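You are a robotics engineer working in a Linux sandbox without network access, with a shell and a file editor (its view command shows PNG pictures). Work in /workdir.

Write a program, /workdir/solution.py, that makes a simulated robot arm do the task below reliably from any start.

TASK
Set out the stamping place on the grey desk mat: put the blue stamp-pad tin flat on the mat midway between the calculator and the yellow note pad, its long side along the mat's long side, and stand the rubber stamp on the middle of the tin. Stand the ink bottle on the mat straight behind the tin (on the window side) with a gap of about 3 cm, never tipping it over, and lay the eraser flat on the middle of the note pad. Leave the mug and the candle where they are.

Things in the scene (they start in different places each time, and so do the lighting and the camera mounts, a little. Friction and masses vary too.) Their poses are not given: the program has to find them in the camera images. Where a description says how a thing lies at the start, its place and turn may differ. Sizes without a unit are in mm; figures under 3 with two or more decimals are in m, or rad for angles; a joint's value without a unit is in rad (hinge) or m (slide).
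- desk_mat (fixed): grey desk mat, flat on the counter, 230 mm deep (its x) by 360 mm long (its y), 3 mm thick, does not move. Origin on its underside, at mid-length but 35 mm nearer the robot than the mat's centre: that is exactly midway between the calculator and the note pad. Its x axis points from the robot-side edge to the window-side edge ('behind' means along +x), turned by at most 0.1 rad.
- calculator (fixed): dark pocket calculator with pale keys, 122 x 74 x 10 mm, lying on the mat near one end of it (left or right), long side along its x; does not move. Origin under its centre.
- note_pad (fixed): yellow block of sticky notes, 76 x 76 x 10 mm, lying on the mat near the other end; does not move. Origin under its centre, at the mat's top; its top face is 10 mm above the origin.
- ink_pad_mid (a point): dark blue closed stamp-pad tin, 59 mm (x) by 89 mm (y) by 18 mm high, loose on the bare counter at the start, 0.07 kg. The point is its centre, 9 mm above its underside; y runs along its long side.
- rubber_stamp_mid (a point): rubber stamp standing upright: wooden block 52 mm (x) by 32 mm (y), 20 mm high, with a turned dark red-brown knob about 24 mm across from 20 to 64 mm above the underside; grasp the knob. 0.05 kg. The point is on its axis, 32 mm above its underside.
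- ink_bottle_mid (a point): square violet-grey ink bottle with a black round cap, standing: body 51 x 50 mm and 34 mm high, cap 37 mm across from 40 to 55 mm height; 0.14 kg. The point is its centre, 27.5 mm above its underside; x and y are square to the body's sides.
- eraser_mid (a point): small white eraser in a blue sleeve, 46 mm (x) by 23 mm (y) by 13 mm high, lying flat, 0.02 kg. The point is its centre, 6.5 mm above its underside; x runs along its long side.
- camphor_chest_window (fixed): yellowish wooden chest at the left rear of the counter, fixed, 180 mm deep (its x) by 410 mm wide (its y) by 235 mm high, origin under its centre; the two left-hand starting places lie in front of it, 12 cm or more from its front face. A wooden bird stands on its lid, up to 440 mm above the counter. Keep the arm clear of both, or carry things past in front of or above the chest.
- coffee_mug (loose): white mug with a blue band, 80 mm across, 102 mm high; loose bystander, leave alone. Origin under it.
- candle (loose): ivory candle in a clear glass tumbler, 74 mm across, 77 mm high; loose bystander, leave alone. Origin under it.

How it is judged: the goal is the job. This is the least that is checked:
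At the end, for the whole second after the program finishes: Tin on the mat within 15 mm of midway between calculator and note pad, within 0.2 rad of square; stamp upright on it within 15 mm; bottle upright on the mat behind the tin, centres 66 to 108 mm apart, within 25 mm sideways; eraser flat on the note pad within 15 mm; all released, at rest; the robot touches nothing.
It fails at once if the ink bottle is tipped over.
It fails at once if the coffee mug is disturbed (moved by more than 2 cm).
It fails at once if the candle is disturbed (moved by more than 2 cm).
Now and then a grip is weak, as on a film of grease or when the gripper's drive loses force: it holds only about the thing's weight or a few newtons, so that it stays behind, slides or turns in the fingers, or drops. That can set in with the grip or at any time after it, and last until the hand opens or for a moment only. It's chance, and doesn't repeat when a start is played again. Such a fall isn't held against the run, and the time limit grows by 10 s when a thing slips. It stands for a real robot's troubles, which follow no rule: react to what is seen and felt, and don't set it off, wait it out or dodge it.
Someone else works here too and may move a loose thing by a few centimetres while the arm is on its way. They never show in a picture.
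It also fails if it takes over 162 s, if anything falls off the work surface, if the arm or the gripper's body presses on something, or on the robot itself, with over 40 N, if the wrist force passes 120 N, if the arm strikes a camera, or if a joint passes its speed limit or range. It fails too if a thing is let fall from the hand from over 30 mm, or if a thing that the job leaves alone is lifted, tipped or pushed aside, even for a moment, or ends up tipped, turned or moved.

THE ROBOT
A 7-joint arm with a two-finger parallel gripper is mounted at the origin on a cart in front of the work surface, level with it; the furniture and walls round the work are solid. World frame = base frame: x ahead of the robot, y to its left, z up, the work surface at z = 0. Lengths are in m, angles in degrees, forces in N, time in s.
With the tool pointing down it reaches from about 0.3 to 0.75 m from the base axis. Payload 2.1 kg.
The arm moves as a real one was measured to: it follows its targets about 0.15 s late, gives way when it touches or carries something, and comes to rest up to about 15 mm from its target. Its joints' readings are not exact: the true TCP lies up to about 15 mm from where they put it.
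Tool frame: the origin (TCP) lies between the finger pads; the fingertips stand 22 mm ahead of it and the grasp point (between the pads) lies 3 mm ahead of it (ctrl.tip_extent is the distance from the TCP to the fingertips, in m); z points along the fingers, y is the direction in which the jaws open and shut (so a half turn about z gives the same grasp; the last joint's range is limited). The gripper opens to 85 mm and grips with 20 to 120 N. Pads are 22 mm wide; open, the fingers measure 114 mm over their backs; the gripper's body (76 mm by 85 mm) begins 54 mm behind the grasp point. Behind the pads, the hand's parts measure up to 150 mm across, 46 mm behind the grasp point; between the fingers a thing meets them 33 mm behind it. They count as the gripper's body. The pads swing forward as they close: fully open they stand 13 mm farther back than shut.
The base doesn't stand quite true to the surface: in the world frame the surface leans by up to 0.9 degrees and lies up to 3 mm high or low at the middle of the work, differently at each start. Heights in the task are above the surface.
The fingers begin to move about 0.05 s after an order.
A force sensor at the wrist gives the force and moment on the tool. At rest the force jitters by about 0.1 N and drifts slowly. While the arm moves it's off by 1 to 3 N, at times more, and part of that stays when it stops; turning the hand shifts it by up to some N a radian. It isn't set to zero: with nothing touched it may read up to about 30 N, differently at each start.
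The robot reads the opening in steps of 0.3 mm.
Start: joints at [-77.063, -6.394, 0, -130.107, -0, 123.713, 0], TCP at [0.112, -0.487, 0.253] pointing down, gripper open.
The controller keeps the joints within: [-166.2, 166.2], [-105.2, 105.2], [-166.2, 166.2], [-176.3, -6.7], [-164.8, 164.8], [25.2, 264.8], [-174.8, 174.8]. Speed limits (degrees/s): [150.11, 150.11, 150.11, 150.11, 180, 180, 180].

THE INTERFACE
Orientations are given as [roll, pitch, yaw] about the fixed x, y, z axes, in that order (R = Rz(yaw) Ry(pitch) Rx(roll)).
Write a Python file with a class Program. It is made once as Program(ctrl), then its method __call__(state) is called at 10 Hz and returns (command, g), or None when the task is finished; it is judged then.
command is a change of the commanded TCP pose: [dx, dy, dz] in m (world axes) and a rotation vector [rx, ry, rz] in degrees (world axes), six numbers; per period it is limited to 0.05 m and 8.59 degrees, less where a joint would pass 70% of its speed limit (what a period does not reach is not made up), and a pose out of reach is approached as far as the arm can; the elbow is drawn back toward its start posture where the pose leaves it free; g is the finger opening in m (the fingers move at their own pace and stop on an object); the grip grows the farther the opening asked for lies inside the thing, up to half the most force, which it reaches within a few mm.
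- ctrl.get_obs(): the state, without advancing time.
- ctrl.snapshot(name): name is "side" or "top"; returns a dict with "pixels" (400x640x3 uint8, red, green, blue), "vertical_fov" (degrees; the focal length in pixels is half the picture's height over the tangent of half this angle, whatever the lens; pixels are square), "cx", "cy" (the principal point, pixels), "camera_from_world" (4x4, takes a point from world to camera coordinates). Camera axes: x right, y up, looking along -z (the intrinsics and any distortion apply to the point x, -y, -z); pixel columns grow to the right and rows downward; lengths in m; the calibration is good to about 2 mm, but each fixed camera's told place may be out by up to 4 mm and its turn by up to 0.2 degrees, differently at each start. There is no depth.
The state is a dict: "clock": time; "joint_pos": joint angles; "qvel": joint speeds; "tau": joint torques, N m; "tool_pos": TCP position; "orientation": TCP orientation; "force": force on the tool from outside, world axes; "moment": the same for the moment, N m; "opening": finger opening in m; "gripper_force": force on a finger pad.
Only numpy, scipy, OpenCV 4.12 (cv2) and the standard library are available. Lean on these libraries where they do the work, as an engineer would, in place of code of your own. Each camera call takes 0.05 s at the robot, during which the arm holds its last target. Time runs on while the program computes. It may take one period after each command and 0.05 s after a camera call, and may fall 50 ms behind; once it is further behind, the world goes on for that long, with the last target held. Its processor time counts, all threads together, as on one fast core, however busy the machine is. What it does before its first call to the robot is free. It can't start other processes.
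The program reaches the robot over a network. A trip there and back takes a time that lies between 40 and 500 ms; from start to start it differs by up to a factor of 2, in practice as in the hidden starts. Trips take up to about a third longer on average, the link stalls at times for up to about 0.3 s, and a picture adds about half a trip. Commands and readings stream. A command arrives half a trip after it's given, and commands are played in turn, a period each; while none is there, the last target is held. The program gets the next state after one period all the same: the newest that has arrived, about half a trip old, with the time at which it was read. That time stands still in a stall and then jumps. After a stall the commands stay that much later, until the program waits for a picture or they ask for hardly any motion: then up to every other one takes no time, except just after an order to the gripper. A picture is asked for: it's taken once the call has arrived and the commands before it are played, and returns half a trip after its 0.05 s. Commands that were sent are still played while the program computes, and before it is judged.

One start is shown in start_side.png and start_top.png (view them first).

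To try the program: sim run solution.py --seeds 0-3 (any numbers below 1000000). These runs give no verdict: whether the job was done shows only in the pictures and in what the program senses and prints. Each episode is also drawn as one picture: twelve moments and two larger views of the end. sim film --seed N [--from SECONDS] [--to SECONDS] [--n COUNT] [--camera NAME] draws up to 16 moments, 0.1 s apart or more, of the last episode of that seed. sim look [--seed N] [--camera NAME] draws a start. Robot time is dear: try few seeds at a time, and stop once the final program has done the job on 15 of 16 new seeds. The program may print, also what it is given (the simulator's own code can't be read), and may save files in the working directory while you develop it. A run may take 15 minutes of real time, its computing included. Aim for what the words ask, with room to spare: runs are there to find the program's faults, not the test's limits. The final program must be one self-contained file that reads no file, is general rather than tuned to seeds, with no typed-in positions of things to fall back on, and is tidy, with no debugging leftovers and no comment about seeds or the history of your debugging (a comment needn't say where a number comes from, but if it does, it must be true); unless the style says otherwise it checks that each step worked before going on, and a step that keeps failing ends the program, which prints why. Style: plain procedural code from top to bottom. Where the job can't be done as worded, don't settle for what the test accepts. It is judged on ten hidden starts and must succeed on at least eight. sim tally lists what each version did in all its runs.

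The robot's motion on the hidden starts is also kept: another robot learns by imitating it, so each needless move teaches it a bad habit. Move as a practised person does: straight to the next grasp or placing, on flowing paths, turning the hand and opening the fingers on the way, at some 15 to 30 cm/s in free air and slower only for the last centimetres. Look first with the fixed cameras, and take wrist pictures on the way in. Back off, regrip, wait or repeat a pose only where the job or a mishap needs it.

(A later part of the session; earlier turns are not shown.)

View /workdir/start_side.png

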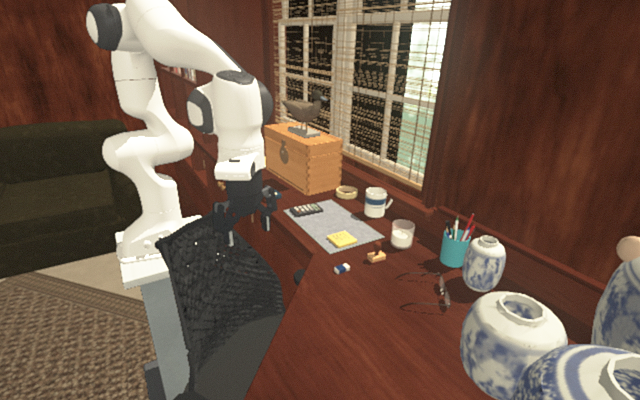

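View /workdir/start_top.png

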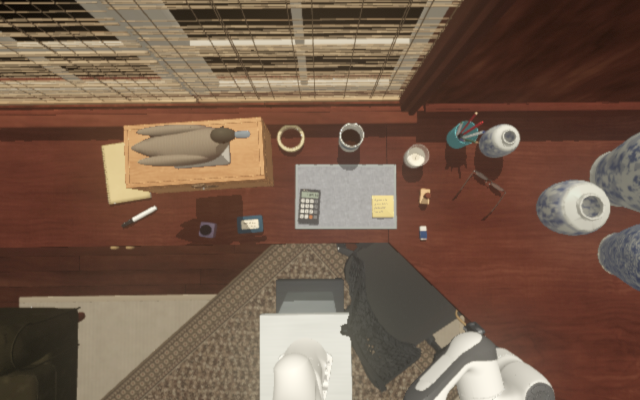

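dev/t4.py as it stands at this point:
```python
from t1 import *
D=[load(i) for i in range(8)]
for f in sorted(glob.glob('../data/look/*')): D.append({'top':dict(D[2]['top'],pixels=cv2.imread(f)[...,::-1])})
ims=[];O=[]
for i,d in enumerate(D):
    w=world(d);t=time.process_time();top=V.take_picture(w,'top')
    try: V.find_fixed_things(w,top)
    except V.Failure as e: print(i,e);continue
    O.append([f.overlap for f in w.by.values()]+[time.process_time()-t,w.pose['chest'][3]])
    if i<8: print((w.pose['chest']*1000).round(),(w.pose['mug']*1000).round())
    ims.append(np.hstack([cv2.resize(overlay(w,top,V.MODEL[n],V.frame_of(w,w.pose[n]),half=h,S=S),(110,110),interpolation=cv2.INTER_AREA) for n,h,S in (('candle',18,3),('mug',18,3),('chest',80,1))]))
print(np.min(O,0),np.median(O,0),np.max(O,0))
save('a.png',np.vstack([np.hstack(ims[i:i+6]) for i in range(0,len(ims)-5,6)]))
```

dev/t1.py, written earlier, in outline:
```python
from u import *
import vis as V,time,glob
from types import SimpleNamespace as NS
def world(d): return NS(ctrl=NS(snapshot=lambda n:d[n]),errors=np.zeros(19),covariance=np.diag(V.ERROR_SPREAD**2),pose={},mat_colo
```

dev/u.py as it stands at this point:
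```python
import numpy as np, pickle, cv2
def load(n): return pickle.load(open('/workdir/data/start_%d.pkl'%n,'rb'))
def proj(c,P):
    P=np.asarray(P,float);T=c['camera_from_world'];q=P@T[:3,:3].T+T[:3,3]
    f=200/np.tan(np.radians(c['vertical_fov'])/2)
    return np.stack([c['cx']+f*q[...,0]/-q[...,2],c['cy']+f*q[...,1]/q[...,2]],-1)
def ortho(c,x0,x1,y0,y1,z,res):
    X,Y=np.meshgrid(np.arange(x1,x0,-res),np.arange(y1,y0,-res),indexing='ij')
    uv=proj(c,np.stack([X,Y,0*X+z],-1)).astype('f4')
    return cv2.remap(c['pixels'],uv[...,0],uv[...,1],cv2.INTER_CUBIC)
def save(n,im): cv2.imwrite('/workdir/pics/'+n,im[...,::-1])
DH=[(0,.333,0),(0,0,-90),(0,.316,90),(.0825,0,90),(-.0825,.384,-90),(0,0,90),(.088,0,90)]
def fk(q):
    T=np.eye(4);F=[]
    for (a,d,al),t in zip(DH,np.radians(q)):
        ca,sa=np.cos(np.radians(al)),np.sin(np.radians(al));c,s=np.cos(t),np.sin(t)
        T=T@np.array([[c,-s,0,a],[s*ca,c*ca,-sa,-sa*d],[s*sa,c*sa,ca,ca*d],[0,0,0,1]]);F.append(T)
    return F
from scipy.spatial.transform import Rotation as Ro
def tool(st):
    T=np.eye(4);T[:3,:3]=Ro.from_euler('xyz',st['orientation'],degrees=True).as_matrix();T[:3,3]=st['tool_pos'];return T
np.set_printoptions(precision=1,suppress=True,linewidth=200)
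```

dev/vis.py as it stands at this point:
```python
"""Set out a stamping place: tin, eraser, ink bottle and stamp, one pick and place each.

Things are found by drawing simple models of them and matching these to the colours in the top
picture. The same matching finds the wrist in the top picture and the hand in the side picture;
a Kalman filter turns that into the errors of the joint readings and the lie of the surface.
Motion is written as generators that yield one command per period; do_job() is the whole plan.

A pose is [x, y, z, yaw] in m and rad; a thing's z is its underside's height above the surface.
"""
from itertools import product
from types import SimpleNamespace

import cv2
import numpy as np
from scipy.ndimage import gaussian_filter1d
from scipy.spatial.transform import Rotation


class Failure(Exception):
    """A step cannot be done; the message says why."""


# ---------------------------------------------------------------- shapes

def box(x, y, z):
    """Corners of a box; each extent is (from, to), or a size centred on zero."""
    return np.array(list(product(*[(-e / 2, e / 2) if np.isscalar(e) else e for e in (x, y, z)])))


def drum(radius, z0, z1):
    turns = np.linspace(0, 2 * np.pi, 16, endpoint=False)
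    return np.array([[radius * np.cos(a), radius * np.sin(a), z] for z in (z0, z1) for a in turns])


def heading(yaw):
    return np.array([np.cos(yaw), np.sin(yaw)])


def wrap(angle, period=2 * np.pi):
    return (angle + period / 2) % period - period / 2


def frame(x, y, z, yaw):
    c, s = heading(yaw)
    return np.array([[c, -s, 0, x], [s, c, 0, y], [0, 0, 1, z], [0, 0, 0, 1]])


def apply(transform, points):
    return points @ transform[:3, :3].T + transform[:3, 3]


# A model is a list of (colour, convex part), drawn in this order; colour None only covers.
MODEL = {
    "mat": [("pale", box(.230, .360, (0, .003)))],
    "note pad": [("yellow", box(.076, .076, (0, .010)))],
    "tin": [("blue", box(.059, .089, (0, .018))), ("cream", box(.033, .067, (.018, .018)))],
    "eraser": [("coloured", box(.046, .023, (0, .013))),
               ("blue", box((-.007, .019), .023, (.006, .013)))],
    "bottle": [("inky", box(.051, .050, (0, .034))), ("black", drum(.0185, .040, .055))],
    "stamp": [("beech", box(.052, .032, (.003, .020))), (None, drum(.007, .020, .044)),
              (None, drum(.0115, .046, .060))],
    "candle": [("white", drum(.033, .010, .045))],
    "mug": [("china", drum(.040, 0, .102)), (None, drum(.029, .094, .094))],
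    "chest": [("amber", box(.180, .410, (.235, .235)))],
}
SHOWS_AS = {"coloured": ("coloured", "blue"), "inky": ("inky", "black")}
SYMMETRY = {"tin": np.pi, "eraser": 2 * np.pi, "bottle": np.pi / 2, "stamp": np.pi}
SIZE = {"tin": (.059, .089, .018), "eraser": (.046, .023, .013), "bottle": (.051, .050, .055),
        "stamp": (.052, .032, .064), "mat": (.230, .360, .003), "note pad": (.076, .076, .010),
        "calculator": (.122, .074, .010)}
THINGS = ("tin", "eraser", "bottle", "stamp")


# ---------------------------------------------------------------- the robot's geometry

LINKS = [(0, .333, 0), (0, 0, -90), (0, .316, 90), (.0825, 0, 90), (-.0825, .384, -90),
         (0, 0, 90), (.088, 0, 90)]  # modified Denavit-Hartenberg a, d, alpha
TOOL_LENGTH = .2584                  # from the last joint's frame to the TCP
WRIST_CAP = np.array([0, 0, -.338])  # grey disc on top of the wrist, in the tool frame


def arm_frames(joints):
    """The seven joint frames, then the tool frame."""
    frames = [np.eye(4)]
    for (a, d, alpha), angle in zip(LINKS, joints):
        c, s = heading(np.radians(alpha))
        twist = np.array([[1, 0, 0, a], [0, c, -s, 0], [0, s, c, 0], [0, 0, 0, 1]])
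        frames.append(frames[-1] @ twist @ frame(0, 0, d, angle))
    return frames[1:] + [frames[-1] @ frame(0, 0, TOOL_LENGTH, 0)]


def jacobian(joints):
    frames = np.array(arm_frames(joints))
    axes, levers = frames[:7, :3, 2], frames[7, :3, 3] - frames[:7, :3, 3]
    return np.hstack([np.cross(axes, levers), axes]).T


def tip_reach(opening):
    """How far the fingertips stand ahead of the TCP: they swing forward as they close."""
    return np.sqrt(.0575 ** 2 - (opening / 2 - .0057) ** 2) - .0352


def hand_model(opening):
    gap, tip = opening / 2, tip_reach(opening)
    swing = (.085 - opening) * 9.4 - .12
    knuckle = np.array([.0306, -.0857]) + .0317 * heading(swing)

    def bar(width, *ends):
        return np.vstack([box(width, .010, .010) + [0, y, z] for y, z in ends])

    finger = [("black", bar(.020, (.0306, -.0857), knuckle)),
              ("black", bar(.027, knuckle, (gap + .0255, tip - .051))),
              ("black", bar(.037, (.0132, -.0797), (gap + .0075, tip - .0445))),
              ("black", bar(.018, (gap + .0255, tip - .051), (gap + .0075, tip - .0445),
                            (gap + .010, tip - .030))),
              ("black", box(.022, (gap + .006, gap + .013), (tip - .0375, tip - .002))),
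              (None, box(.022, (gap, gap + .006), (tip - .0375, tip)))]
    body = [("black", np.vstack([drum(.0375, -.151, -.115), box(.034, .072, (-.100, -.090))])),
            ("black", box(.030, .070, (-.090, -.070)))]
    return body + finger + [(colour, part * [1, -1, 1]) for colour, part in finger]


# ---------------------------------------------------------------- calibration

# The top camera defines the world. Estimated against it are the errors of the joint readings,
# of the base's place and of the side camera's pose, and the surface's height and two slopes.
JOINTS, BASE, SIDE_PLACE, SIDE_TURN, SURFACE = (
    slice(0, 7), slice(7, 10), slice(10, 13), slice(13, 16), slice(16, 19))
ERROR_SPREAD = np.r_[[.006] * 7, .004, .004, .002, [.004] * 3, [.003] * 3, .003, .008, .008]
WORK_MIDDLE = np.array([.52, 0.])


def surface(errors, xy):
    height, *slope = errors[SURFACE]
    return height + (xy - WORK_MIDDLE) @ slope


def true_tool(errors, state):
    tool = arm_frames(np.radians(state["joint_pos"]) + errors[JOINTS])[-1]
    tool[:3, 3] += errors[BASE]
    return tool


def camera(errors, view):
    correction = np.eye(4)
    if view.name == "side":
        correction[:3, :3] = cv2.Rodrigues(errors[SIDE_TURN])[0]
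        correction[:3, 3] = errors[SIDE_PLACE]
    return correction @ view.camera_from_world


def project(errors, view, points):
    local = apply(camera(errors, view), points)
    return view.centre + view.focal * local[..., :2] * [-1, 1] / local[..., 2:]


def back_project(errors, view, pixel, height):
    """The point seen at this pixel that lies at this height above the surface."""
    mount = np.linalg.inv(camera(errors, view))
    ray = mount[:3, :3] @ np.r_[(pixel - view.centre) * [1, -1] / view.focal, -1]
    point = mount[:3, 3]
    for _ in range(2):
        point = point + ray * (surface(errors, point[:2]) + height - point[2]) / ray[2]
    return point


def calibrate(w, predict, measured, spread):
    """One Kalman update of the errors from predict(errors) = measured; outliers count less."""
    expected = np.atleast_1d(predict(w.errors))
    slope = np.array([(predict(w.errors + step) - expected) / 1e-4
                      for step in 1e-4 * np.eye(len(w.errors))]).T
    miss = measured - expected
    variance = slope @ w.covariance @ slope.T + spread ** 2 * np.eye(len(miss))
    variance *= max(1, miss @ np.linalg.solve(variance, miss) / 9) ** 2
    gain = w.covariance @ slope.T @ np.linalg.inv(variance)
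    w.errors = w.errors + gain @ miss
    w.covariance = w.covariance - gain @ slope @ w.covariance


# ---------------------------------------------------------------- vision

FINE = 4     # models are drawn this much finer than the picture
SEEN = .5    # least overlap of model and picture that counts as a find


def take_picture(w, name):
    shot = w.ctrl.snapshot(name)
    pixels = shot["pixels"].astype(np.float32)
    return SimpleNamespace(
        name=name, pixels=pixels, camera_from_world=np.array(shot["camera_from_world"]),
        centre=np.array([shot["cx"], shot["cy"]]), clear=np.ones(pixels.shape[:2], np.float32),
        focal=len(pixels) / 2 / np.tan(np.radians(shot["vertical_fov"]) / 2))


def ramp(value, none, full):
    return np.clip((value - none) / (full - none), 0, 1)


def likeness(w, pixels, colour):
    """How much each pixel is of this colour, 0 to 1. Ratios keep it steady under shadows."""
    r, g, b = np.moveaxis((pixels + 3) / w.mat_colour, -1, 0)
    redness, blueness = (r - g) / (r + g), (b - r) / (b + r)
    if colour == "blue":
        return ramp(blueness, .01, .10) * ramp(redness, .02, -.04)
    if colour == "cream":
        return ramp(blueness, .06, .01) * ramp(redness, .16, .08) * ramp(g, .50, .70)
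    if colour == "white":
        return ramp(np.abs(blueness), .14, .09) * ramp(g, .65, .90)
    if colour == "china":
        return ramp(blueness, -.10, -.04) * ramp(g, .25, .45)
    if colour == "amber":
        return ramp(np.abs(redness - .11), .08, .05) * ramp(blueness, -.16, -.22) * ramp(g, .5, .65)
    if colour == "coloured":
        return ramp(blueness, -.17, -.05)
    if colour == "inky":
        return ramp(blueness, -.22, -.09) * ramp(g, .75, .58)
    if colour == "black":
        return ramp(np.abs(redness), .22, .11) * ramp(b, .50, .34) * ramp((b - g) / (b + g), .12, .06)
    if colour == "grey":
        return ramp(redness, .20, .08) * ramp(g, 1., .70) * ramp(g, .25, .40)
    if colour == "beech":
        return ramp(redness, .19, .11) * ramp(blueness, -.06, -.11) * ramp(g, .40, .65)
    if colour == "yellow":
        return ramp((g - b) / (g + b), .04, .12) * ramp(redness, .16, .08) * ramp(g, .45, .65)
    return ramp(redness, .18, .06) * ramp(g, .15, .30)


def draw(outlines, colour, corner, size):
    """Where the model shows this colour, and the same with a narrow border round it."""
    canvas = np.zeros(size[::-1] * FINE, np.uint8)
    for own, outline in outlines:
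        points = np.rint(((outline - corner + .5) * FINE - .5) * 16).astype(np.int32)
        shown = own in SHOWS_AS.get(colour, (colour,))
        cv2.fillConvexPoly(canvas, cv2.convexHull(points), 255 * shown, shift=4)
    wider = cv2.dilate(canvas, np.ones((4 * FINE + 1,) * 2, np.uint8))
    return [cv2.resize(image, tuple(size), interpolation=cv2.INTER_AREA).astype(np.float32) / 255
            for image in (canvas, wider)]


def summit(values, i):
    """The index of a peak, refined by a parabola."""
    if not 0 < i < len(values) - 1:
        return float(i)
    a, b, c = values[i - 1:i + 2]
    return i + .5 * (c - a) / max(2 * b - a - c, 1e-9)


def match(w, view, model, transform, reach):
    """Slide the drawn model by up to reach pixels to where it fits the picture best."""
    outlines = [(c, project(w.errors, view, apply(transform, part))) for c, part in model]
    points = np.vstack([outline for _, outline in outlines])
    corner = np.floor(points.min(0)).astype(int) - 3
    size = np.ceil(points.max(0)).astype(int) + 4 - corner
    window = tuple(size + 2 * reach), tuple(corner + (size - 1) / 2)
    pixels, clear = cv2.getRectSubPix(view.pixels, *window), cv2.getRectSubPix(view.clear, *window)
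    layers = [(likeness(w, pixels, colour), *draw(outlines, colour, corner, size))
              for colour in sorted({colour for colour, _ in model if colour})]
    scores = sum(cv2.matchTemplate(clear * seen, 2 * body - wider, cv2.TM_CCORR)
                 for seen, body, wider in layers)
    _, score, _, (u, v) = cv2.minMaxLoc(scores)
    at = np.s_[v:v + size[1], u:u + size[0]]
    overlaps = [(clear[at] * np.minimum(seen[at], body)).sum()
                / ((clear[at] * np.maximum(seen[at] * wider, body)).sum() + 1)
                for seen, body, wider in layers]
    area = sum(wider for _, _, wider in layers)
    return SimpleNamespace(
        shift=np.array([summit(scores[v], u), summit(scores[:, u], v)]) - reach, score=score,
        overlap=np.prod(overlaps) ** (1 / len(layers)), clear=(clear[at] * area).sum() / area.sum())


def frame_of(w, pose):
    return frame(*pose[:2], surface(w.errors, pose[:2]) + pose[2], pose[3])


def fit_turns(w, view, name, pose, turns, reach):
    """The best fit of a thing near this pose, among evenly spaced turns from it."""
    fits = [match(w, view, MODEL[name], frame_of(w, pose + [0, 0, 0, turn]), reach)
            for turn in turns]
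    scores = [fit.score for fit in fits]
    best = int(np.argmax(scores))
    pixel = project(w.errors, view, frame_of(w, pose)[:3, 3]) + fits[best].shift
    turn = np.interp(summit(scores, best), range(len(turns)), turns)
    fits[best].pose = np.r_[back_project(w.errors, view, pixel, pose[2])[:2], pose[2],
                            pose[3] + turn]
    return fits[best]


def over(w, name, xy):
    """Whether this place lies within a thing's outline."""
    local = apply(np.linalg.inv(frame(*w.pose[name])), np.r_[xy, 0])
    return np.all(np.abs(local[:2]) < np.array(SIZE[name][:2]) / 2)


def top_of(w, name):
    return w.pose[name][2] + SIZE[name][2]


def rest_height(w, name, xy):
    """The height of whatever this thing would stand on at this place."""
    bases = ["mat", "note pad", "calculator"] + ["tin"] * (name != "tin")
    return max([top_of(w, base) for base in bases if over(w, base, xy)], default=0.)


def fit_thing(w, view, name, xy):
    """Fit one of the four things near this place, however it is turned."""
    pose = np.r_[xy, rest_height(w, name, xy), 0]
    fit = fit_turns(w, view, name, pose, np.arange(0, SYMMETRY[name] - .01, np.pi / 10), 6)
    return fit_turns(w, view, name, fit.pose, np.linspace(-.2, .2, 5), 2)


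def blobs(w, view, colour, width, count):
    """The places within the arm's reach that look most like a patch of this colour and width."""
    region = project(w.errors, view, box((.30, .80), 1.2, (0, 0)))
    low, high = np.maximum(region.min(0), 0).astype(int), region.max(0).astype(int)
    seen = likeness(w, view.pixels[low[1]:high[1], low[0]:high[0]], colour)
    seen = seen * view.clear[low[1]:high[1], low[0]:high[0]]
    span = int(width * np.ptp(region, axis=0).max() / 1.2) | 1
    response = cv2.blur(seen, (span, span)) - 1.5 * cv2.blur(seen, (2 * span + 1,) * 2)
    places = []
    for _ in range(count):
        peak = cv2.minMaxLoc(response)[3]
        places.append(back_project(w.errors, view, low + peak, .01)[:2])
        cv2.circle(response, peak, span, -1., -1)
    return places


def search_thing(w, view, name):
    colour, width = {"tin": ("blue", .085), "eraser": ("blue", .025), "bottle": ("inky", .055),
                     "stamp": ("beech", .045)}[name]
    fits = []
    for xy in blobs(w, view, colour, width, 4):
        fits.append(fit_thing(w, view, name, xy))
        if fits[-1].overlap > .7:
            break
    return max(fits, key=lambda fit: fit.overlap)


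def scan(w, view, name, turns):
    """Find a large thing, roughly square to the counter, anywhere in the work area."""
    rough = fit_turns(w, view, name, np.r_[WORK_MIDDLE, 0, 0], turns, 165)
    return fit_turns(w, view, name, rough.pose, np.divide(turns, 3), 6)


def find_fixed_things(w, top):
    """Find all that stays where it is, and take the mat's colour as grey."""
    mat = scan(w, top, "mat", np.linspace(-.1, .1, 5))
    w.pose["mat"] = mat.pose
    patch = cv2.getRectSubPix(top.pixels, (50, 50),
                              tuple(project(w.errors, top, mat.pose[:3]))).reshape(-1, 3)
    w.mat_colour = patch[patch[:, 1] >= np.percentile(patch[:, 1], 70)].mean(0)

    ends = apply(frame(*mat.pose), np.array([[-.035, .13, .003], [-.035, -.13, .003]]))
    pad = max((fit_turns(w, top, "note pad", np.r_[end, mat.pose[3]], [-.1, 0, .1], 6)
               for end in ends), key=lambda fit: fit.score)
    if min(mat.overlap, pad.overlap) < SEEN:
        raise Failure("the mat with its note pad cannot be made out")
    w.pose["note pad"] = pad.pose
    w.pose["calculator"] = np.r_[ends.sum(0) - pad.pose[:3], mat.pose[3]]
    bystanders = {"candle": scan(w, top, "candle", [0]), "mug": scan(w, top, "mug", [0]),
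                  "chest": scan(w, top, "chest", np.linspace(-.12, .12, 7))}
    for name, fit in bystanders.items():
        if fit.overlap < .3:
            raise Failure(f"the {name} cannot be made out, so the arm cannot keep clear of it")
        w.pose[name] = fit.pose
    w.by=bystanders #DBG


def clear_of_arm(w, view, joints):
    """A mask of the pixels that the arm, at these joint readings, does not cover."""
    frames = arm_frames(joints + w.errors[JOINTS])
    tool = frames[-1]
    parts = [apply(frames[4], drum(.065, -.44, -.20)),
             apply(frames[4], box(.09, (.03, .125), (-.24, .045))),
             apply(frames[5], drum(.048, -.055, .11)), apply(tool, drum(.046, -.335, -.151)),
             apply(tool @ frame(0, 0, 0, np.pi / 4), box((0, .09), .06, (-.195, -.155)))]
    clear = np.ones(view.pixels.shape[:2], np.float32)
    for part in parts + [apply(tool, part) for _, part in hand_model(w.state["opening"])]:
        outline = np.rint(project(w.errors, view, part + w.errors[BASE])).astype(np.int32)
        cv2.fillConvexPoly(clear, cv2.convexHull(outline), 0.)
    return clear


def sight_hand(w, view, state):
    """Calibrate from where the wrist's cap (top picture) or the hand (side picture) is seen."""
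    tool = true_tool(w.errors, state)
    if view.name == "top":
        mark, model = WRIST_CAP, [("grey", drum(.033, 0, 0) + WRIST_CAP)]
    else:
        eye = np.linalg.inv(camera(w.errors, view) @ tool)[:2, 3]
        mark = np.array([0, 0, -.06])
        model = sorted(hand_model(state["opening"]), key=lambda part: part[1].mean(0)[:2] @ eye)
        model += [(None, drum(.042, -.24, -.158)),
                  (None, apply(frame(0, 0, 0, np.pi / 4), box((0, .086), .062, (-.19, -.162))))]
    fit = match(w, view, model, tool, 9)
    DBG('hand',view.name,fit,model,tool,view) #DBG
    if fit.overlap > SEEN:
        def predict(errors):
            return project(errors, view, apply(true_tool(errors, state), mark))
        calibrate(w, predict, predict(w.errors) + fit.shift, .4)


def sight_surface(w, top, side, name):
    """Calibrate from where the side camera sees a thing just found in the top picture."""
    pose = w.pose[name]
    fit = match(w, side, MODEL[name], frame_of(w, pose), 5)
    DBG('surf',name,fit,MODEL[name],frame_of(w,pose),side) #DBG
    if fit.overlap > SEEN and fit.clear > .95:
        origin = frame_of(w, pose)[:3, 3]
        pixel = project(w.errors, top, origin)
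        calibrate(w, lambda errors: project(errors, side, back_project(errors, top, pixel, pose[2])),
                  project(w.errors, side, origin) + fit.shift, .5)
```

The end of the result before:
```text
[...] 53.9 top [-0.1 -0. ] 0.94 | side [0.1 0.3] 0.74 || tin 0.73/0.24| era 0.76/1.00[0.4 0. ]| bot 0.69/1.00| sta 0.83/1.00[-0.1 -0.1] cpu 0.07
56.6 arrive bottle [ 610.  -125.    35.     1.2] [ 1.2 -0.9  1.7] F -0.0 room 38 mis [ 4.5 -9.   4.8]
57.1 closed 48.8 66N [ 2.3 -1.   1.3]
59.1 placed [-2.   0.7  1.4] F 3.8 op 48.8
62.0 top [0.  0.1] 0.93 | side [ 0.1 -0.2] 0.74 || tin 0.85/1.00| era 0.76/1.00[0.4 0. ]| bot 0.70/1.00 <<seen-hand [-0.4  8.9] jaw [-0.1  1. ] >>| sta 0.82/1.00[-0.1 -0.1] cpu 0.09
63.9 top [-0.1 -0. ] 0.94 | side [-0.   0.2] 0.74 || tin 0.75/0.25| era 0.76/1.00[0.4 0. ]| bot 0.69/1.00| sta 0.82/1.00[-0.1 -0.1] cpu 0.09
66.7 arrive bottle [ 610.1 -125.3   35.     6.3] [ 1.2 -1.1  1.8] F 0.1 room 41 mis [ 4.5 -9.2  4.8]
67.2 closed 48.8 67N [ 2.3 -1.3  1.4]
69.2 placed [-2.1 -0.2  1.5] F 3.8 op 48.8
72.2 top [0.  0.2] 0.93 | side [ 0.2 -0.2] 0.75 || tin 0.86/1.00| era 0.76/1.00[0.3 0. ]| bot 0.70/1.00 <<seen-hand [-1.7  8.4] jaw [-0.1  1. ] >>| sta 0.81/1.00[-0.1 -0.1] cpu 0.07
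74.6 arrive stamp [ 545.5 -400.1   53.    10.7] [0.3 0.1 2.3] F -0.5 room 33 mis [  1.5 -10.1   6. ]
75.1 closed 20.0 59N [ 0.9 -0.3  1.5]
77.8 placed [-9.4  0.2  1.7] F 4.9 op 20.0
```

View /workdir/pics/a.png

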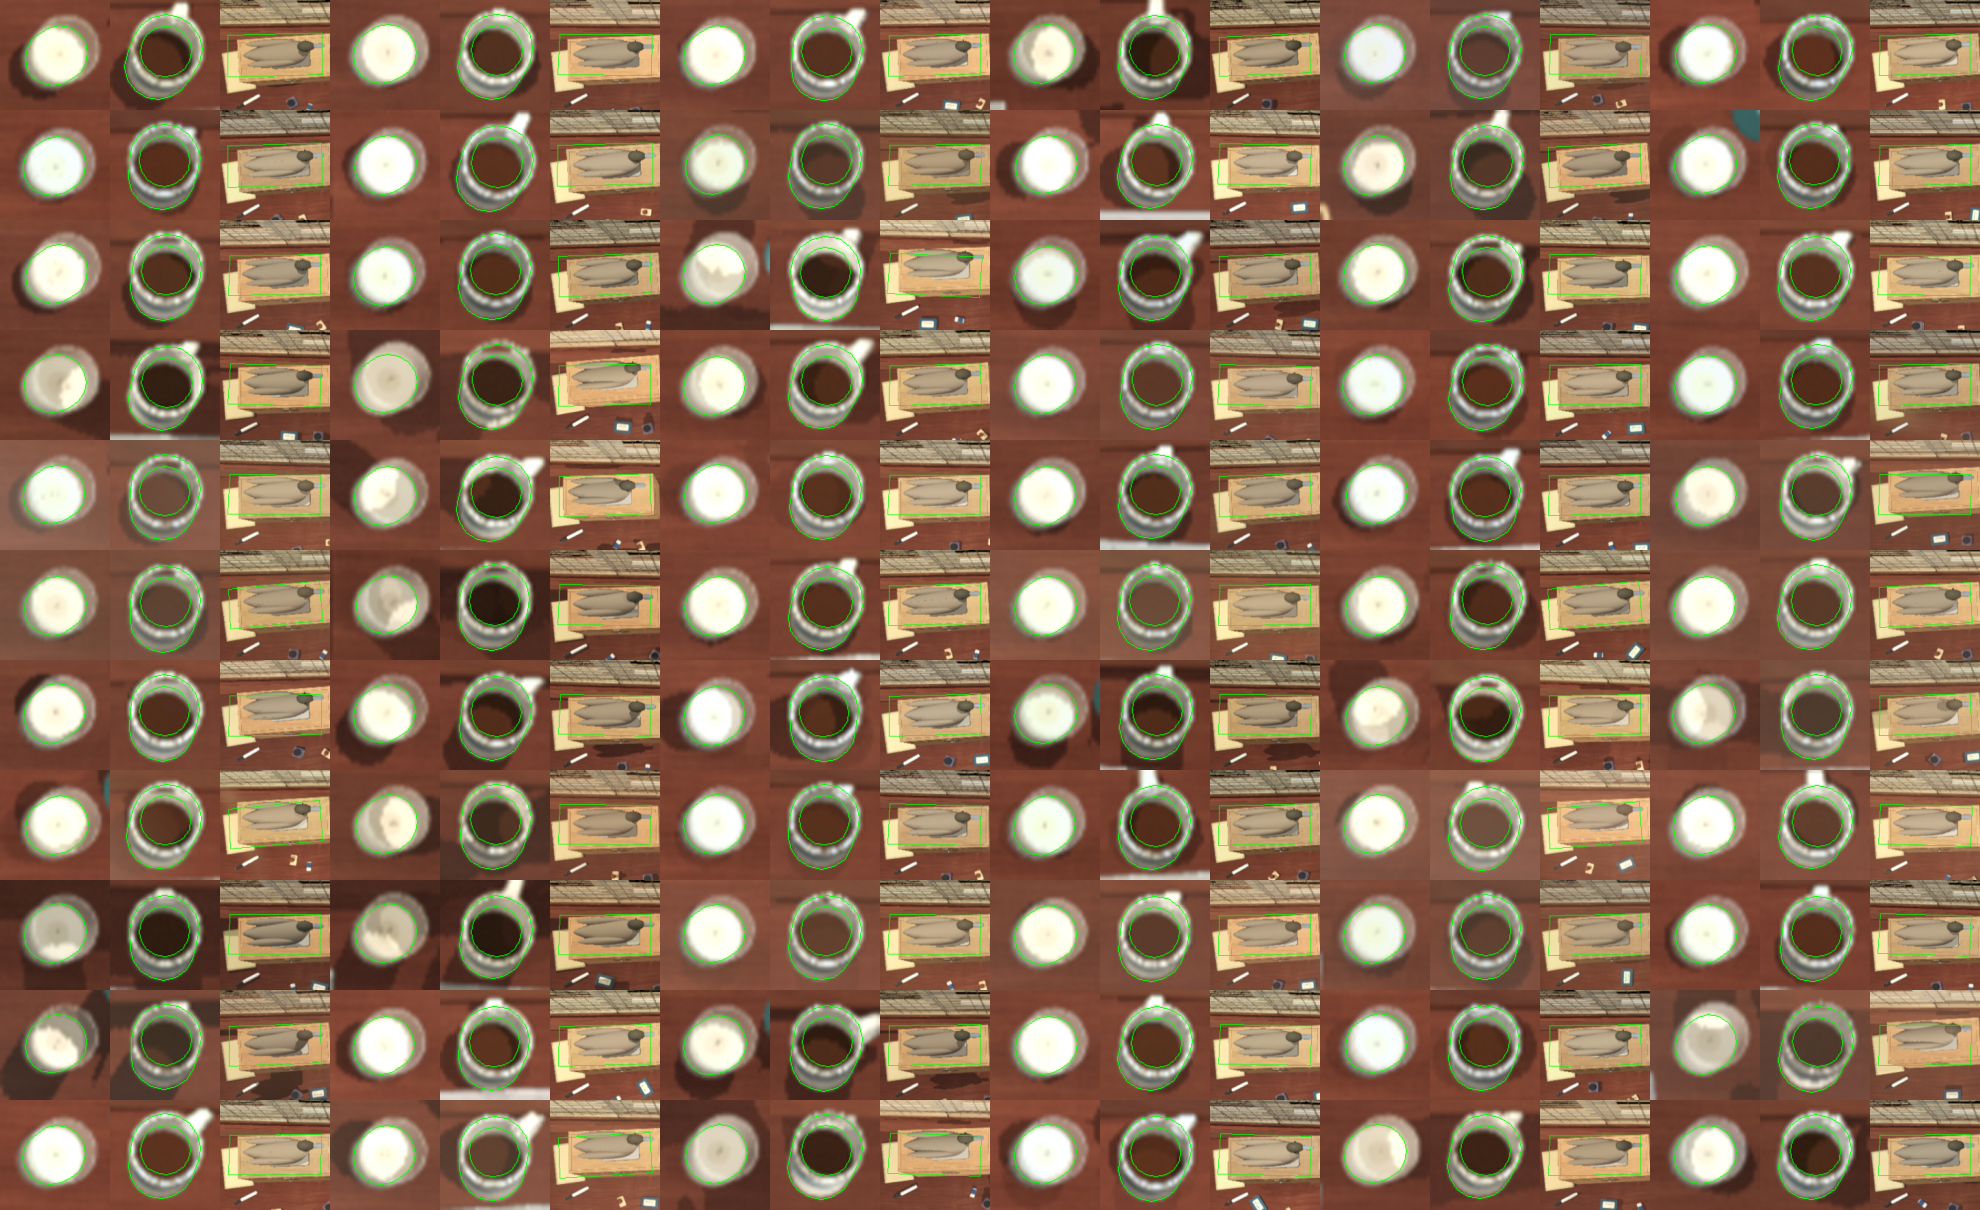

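```bash
cd /workdir/dev; python3 - <<'E'
s=open('vis.py').read()
a=s.index('    pixel = project(w.errors, view, frame_of(w, pose)[:3, 3]) + fits');b=s.index('    return fits[best]')
s=s[:a]+'''    middle = np.vstack([part for _, part in MODEL[name]])[:, 2].mean()
    pixel = project(w.errors, view, frame_of(w, pose)[:3, 3] + [0, 0, middle]) + fits[best].shift
    xy = back_project(w.errors, view, pixel, pose[2] + middle)[:2]
    turn = np.interp(summit(scores, best), range(len(turns)), turns)
    fits[best].pose = np.r_[xy, pose[2], pose[3] + turn]
'''+s[b:]
open('vis.py','w').write(s)
E
python3 t4.py; cat > t5.py <<'E'
from t1 import *
import sys
rows=[]
for id in sys.argv[1:]:
  log,shots,ev,home=pickle.load(open('../data/r_%s.pkl'%id,'rb'));r=[]
  for n,d,st,pose,err in shots[-2:]:
    w=world({n:d});w.errors=err;w.pose=pose;v=V.take_picture(w,n)
    M=[(c,V.apply(V.frame_of(w,pose[k]),p)) for k in ('tin','bottle','eraser') for c,p in V.MODEL[k]]
    r.append(overlay(w,v,M,np.eye(4),half=40,S=8))
  n,d,st,pose,err=shots[-3];w=world({n:d});w.errors=shots[-1][4]
  r.append(overlay(w,V.take_picture(w,n),V.hand_model(st['opening']),V.true_tool(w.errors,st),half=40,S=8))
  rows.append(np.hstack(r))
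save('b.png',np.vstack(rows))
E
python3 t5.py 33584 40900
cat > tr.py <<'E'
from u import *
import sys
log=pickle.load(open('../data/r_%s.pkl'%sys.argv[1],'rb'))[0]
for st,t,h,trim,o in log:
  if float(sys.argv[2])<st['clock']<float(sys.argv[3]): print('%.2f'%st['clock'],t*[1e3,1e3,1e3,57.3],h*1e3,trim*1e3,st['orientation'][1:],st['force']-log[0][0]['force'],'%.0f %.1f %.0f'%(o*1e3,st['opening']*1e3,st['gripper_force']))
E
python3 tr.py 40900 74.9 78; python3 tr.py 33584 29 32.3
```

View /workdir/pics/b.png

```text
[686. 317.   0.  45.] [ 744. -179.    0.    0.]
[673. 313.   0.  79.] [ 763. -147.    0.    0.]
[684. 311.   0.  54.] [ 752. -119.    0.    0.]
[692. 315.   0.  46.] [ 741. -142.    0.    0.]
[688. 314.   0.  49.] [ 757. -140.    0.    0.]
[682. 312.   0.  44.] [ 762. -173.    0.    0.]
[684. 315.   0.  44.] [760. -94.   0.   0.]
[688. 315.   0.  49.] [ 747. -188.    0.    0.]
[ 0.81  0.56  0.44  0.09 -0.02] [0.88 0.66 0.52 0.13 0.04] [0.91 0.73 0.58 0.16 0.09]
74.95 [ 545.5 -400.1   53.    10.7] [ 546.  -399.8   54. ] [ 2.9 -1.5 -0.9] [-0.3 10.8] [0.2 1.9 0.3] 6 31.9 0
75.05 [ 545.5 -400.1   53.    10.7] [ 546.4 -400.4   54.5] [ 2.9 -1.5 -0.9] [-0.3 10.8] [-0.1  1.7  0.6] 6 20.3 59
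75.14 [ 545.5 -400.1   53.3   10.7] [ 546.4 -400.4   54.5] [ 2.8 -1.4 -1.1] [-0.3 10.8] [0.3 1.7 0.9] 6 20.0 59
75.24 [ 545.5 -400.1   54.7   10.7] [ 546.4 -400.4   54.5] [ 2.6 -1.4 -1.3] [-0.4 10.8] [0.4 1.6 0.6] 6 20.0 59
75.35 [ 545.5 -400.1   58.4   10.7] [ 546.4 -400.4   54.5] [ 2.5 -1.4 -1.6] [-0.4 10.8] [0.2 1.5 0.6] 6 20.0 59
75.45 [ 545.5 -400.1   65.2   10.7] [ 546.4 -400.4   54.5] [ 2.4 -1.3 -1.7] [-0.4 10.8] [0.1 1.6 0.4] 6 20.0 59
75.55 [ 545.5 -399.7   74.1   10.7] [ 546.6 -400.4   54.6] [ 2.2 -1.3 -1.7] [-0.4 10.8] [ 0.3  2.  -0.2] 6 20.0 59
75.65 [ 545.4 -397.4   83.4   10.3] [ 547.4 -400.4   55.2] [ 1.9 -1.2 -1.7] [-0.5 10.8] [ 0.4  2.1 -0.5] 6 20.0 59
75.75 [ 544.9 -390.7   91.3    9.4] [ 548.5 -400.8   57.7] [ 1.5 -1.1 -1.8] [-0.6 10.8] [ 0.7  2.3 -0.7] 6 20.0 59
75.85 [ 544.  -377.1   96.5    7.5] [ 548.9 -400.8   63.9] [ 1.  -1.  -1.7] [-0.6 10.6] [-0.   2.  -0.6] 6 20.0 59
75.95 [ 542.6 -356.6   99.     4.7] [ 549.3 -400.    73.7] [ 0.4 -0.8 -1.7] [-0.6 10.3] [ 0.6  1.6 -1. ] 6 20.0 59
76.05 [ 540.9 -331.7   99.8    1.2] [ 550.8 -396.8   84.5] [-0.3 -0.6 -1.9] [-0.7  9.6] [-0.3  1.2 -0.4] 6 20.0 59
76.14 [ 539.  -305.2  100.    -2.5] [ 553.  -389.9   92.2] [-1.1 -0.5 -2.5] [-1.   8.4] [ 0.8  0.2 -0.1] 6 20.0 59
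76.25 [ 537.2 -278.2  100.    -6.2] [ 553.3 -372.    96.9] [-1.8 -0.8 -2.8] [-0.7  6.2] [-0.   0.1  0. ] 6 20.0 59
76.35 [ 535.4 -251.3  100.   -10. ] [ 553.6 -347.3   98.5] [-2.6 -1.  -2.8] [-0.3  3.4] [ 0.4  1.1 -0.4] 6 20.0 59
76.45 [ 533.5 -224.4  100.   -13.7] [ 553.1 -318.4   98.2] [-3.3 -1.  -2.5] [-0.1  0.2] [ 1.7  1.2 -0.2] 6 20.0 59
76.55 [ 531.7 -198.2   99.7  -17.4] [ 550.5 -288.9   97.1] [-4.1 -1.4 -2.1] [ 0.1 -3.3] [ 0.5  1.8 -1.6] 6 20.0 59
76.65 [ 530.1 -174.7   98.7  -20.6] [ 546.5 -261.1   96.7] [-4.8 -1.9 -1.6] [ 0.2 -7. ] [-0.2  2.3 -0.2] 6 20.0 59
76.74 [ 528.9 -157.1   96.3  -23.1] [ 542.8 -236.4   97.1] [-5.6 -2.1 -1.2] [  0.3 -10.5] [-0.2  0.9 -0.2] 6 20.0 59
76.85 [ 528.2 -147.2   92.4  -24.4] [ 538.7 -207.5   97.9] [-6.3 -1.7 -0.9] [  0.4 -14.5] [ 1.   0.7 -0.8] 6 20.0 59
76.95 [ 528.  -143.3   87.8  -25. ] [ 535.  -182.6   98.3] [-7.  -1.5 -0.8] [  0.5 -18. ] [ 1.6  3.1 -1.2] 6 20.0 59
77.04 [ 527.9 -142.4   83.4  -25.1] [ 531.7 -163.6   97.8] [-7.4 -1.3 -1. ] [  0.4 -20.7] [0.9 2.8 0.9] 6 20.0 59
77.14 [ 527.9 -142.4   79.6  -25.1] [ 528.1 -149.7   95.6] [-7.3 -1.4 -1.4] [  0.4 -23. ] [0.9 1.8 0.3] 6 20.0 59
77.24 [ 527.9 -142.4   76.7  -25.1] [ 524.4 -143.4   91.2] [-6.8 -1.6 -1.7] [  0.4 -24.4] [ 0.6  1.7 -0.6] 6 20.0 59
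77.35 [ 527.9 -142.4   74.9  -25.1] [ 519.8 -141.9   85.6] [-6.  -1.8 -1.9] [  0.6 -25.2] [ 0.   1.8 -0. ] 6 20.0 59
77.45 [ 527.9 -142.4   74.2  -25.1] [ 517.7 -141.4   80.6] [-5.3 -2.  -1.9] [  0.7 -25.4] [ 0.2  1.2 -0.8] 6 20.0 59
77.55 [ 527.9 -142.4   74.   -25.1] [ 517.7 -141.5   76.2] [-4.5 -2.1 -1.8] [  0.6 -25.4] [ 0.3  1.5 -0.2] 6 20.0 59
77.65 [ 527.9 -142.4   75.7  -25.1] [ 518.5 -142.2   75.7] [-3.8 -2.1 -1.8] [  0.4 -25.4] [-0.7  1.1  4.6] 6 20.0 59
77.75 [ 527.9 -142.4   75.7  -25.1] [ 518.5 -142.2   75.7] [-3.8 -2.1 -1.8] [  0.4 -25.4] [-0.7  1.1  4.5] 46 20.0 59
77.85 [ 527.9 -142.4   75.7  -25.1] [ 518.5 -142.2   75.7] [-3.8 -2.1 -1.8] [  0.4 -25.4] [-0.7  0.9  4.5] 46 20.0 59
77.95 [ 527.9 -142.4   75.7  -25.1] [ 518.5 -142.2   75.6] [-3.8 -2.1 -1.8] [  0.4 -25.4] [0.8 0.8 0.4] 46 27.1 0
29.07 [384.4 247.4 104.5  10.6] [323.9 236.  118.4] [-3.5  0.8 -2.8] [-0.4 10.2] [-2.4 -1.7  0. ] 80 80.0 0
29.18 [398.8 251.  101.8  10.6] [327.9 236.4 118.6] [-2.8  0.6 -3.5] [-0.7  9.9] [-2.9 -2.2 -0.3] 80 80.0 0
29.27 [412.8 254.5  99.   10.6] [336.3 238.  118.9] [-2.   0.5 -4.3] [-1.   9.8] [-3.6 -1.8  0.3] 80 80.0 0
29.38 [425.8 257.8  95.2  10.6] [348.4 240.6 118.2] [-1.3  0.4 -5. ] [-1.2  9.6] [-3.7 -2.1  0.5] 80 80.0 0
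29.48 [436.3 260.4  89.2  10.6] [362.6 244.  115.9] [-0.5  0.4 -5.8] [-1.3  9.4] [-2.6 -1.1 -0.2] 80 80.0 0
29.57 [442.9 262.   80.2  10.5] [377.7 247.7 112.1] [ 0.2  0.4 -6.5] [-1.2  9.3] [-3.4 -1.4 -0.4] 80 80.0 0
29.68 [446.  262.8  69.   10.5] [393.  251.7 107.6] [ 1.   0.3 -7.3] [-1.1  9.2] [-3.1 -1.3 -0.6] 80 80.0 0
29.77 [447.  263.1  57.8  10.5] [406.8 255.3 103.4] [ 1.7  0.1 -7.9] [-1.1  9.4] [-2.8 -0.6  0.4] 80 80.0 0
29.88 [447.2 263.1  48.5  10.5] [422.  259.   97.8] [ 2.3 -0.  -8.3] [-1.1  9.5] [-1.9 -0.9 -0.5] 80 80.0 0
29.98 [447.2 263.1  41.6  10.5] [433.  261.1  90.8] [ 2.8 -0.2 -8.6] [-0.9  9.3] [-1.4 -0.3 -0.3] 80 80.0 0
30.07 [447.2 263.1  36.8  10.5] [440.4 262.2  80.9] [ 3.1 -0.2 -8.7] [-0.6  9. ] [-1.7 -1.4  0.8] 80 80.0 0
30.15 [447.2 263.1  33.9  10.5] [443.7 262.5  71.6] [ 3.5 -0.1 -9.1] [-0.4  8.9] [-2.8 -1.5  0.7] 80 80.0 0
30.15 [447.2 263.1  32.5  10.5] [443.7 262.5  71.6] [ 4.  -0.1 -9.8] [-0.4  8.9] [-2.8 -1.5  0.7] 80 80.0 0
30.38 [447.2 263.1  32.   10.5] [444.5 261.5  41.9] [ 4.4  0.2 -9.9] [0.2 9. ] [-2.  -1.  -1.2] 80 80.0 0
30.48 [447.2 263.1  32.   10.5] [443.6 260.9  32.6] [ 4.9  0.5 -9.7] [0.4 9. ] [-2.9 -1.5 -0.7] 80 80.0 0
30.57 [447.2 263.1  32.   10.5] [443.6 260.8  27. ] [ 5.5  0.8 -9. ] [0.5 9. ] [-2.3 -2.1 -0.5] 80 80.0 0
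30.68 [447.2 263.1  32.   10.5] [444.3 261.   24.4] [ 5.9  1.2 -8.2] [0.4 9. ] [-2.7 -1.5  0.1] 80 80.0 0
30.77 [447.2 263.1  32.   10.5] [445.1 261.2  23.2] [ 6.2  1.4 -7.5] [0.4 9. ] [-2.6 -1.1  0.1] 80 80.0 0
30.88 [447.2 263.1  32.   10.5] [445.8 261.6  22.9] [ 6.4  1.7 -6.7] [0.4 9.1] [-2.6 -1.4  0.2] 80 80.0 0
30.98 [447.2 263.1  32.   10.5] [446.7 262.1  23.2] [ 6.5  1.8 -6. ] [0.3 9.1] [-2.8 -1.5  0.2] 80 80.0 0
31.07 [447.2 263.1  32.   10.5] [447.6 262.7  23.8] [ 6.4  1.9 -5.2] [0.1 9.1] [-2.8 -1.6  0. ] 80 80.0 0
31.18 [447.2 263.1  32.   10.5] [448.5 263.2  24.4] [ 6.2  1.9 -4.5] [0.  9.1] [-2.4 -1.2 -0. ] 80 80.0 0
31.27 [447.2 263.1  32.   10.5] [449.2 263.6  24.8] [ 5.9  1.8 -3.7] [-0.   9.1] [-2.3 -1.2 -0.4] 80 80.0 0
31.38 [447.2 263.1  32.   10.5] [449.7 263.9  25.2] [ 5.6  1.7 -3. ] [-0.1  9.2] [-2.5 -1.5 -0.2] 80 80.0 0
31.48 [447.2 263.1  32.   10.5] [450.2 264.2  25.5] [ 5.6  1.7 -3. ] [-0.2  9.2] [-2.5 -1.4  0.1] 32 80.0 0
31.57 [447.2 263.1  32.   10.5] [450.5 264.4  25.7] [ 5.6  1.7 -3. ] [-0.2  9.2] [-2.7 -1.6  0.1] 32 80.0 0
31.68 [447.2 263.1  32.   10.5] [450.7 264.5  25.8] [ 5.6  1.7 -3. ] [-0.3  9.2] [-2.6 -1.4 -0. ] 32 80.0 0
31.77 [447.2 263.1  32.   10.5] [450.8 264.6  25.9] [ 5.6  1.7 -3. ] [-0.3  9.2] [-2.5 -1.5  0. ] 32 80.0 0
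31.88 [447.2 263.1  32.   10.5] [450.9 264.6  25.9] [ 5.6  1.7 -3. ] [-0.3  9.3] [-2.5 -1.4  0.1] 32 67.5 0
31.98 [447.2 263.1  32.   10.5] [451.1 264.4  25.9] [ 5.6  1.7 -3. ] [-0.3  9.2] [-2.6 -2.   0.5] 32 52.9 0
32.08 [447.2 263.1  32.   10.5] [452.1 265.   27.5] [ 5.6  1.7 -3. ] [-0.5  9.3] [-1.9 -1.  -0.1] 32 49.2 64
32.17 [447.2 263.1  32.3  10.5] [452.  265.1  27.4] [ 4.8  1.4 -2.3] [-0.5  9.3] [-2.6 -1.5 -0.9] 32 49.2 64
32.27 [447.2 263.1  33.7  10.5] [452.  265.   27.4] [ 4.1  1.1 -1.6] [-0.5  9.3] [-2.6 -1.4 -1.2] 32 49.5 27
```

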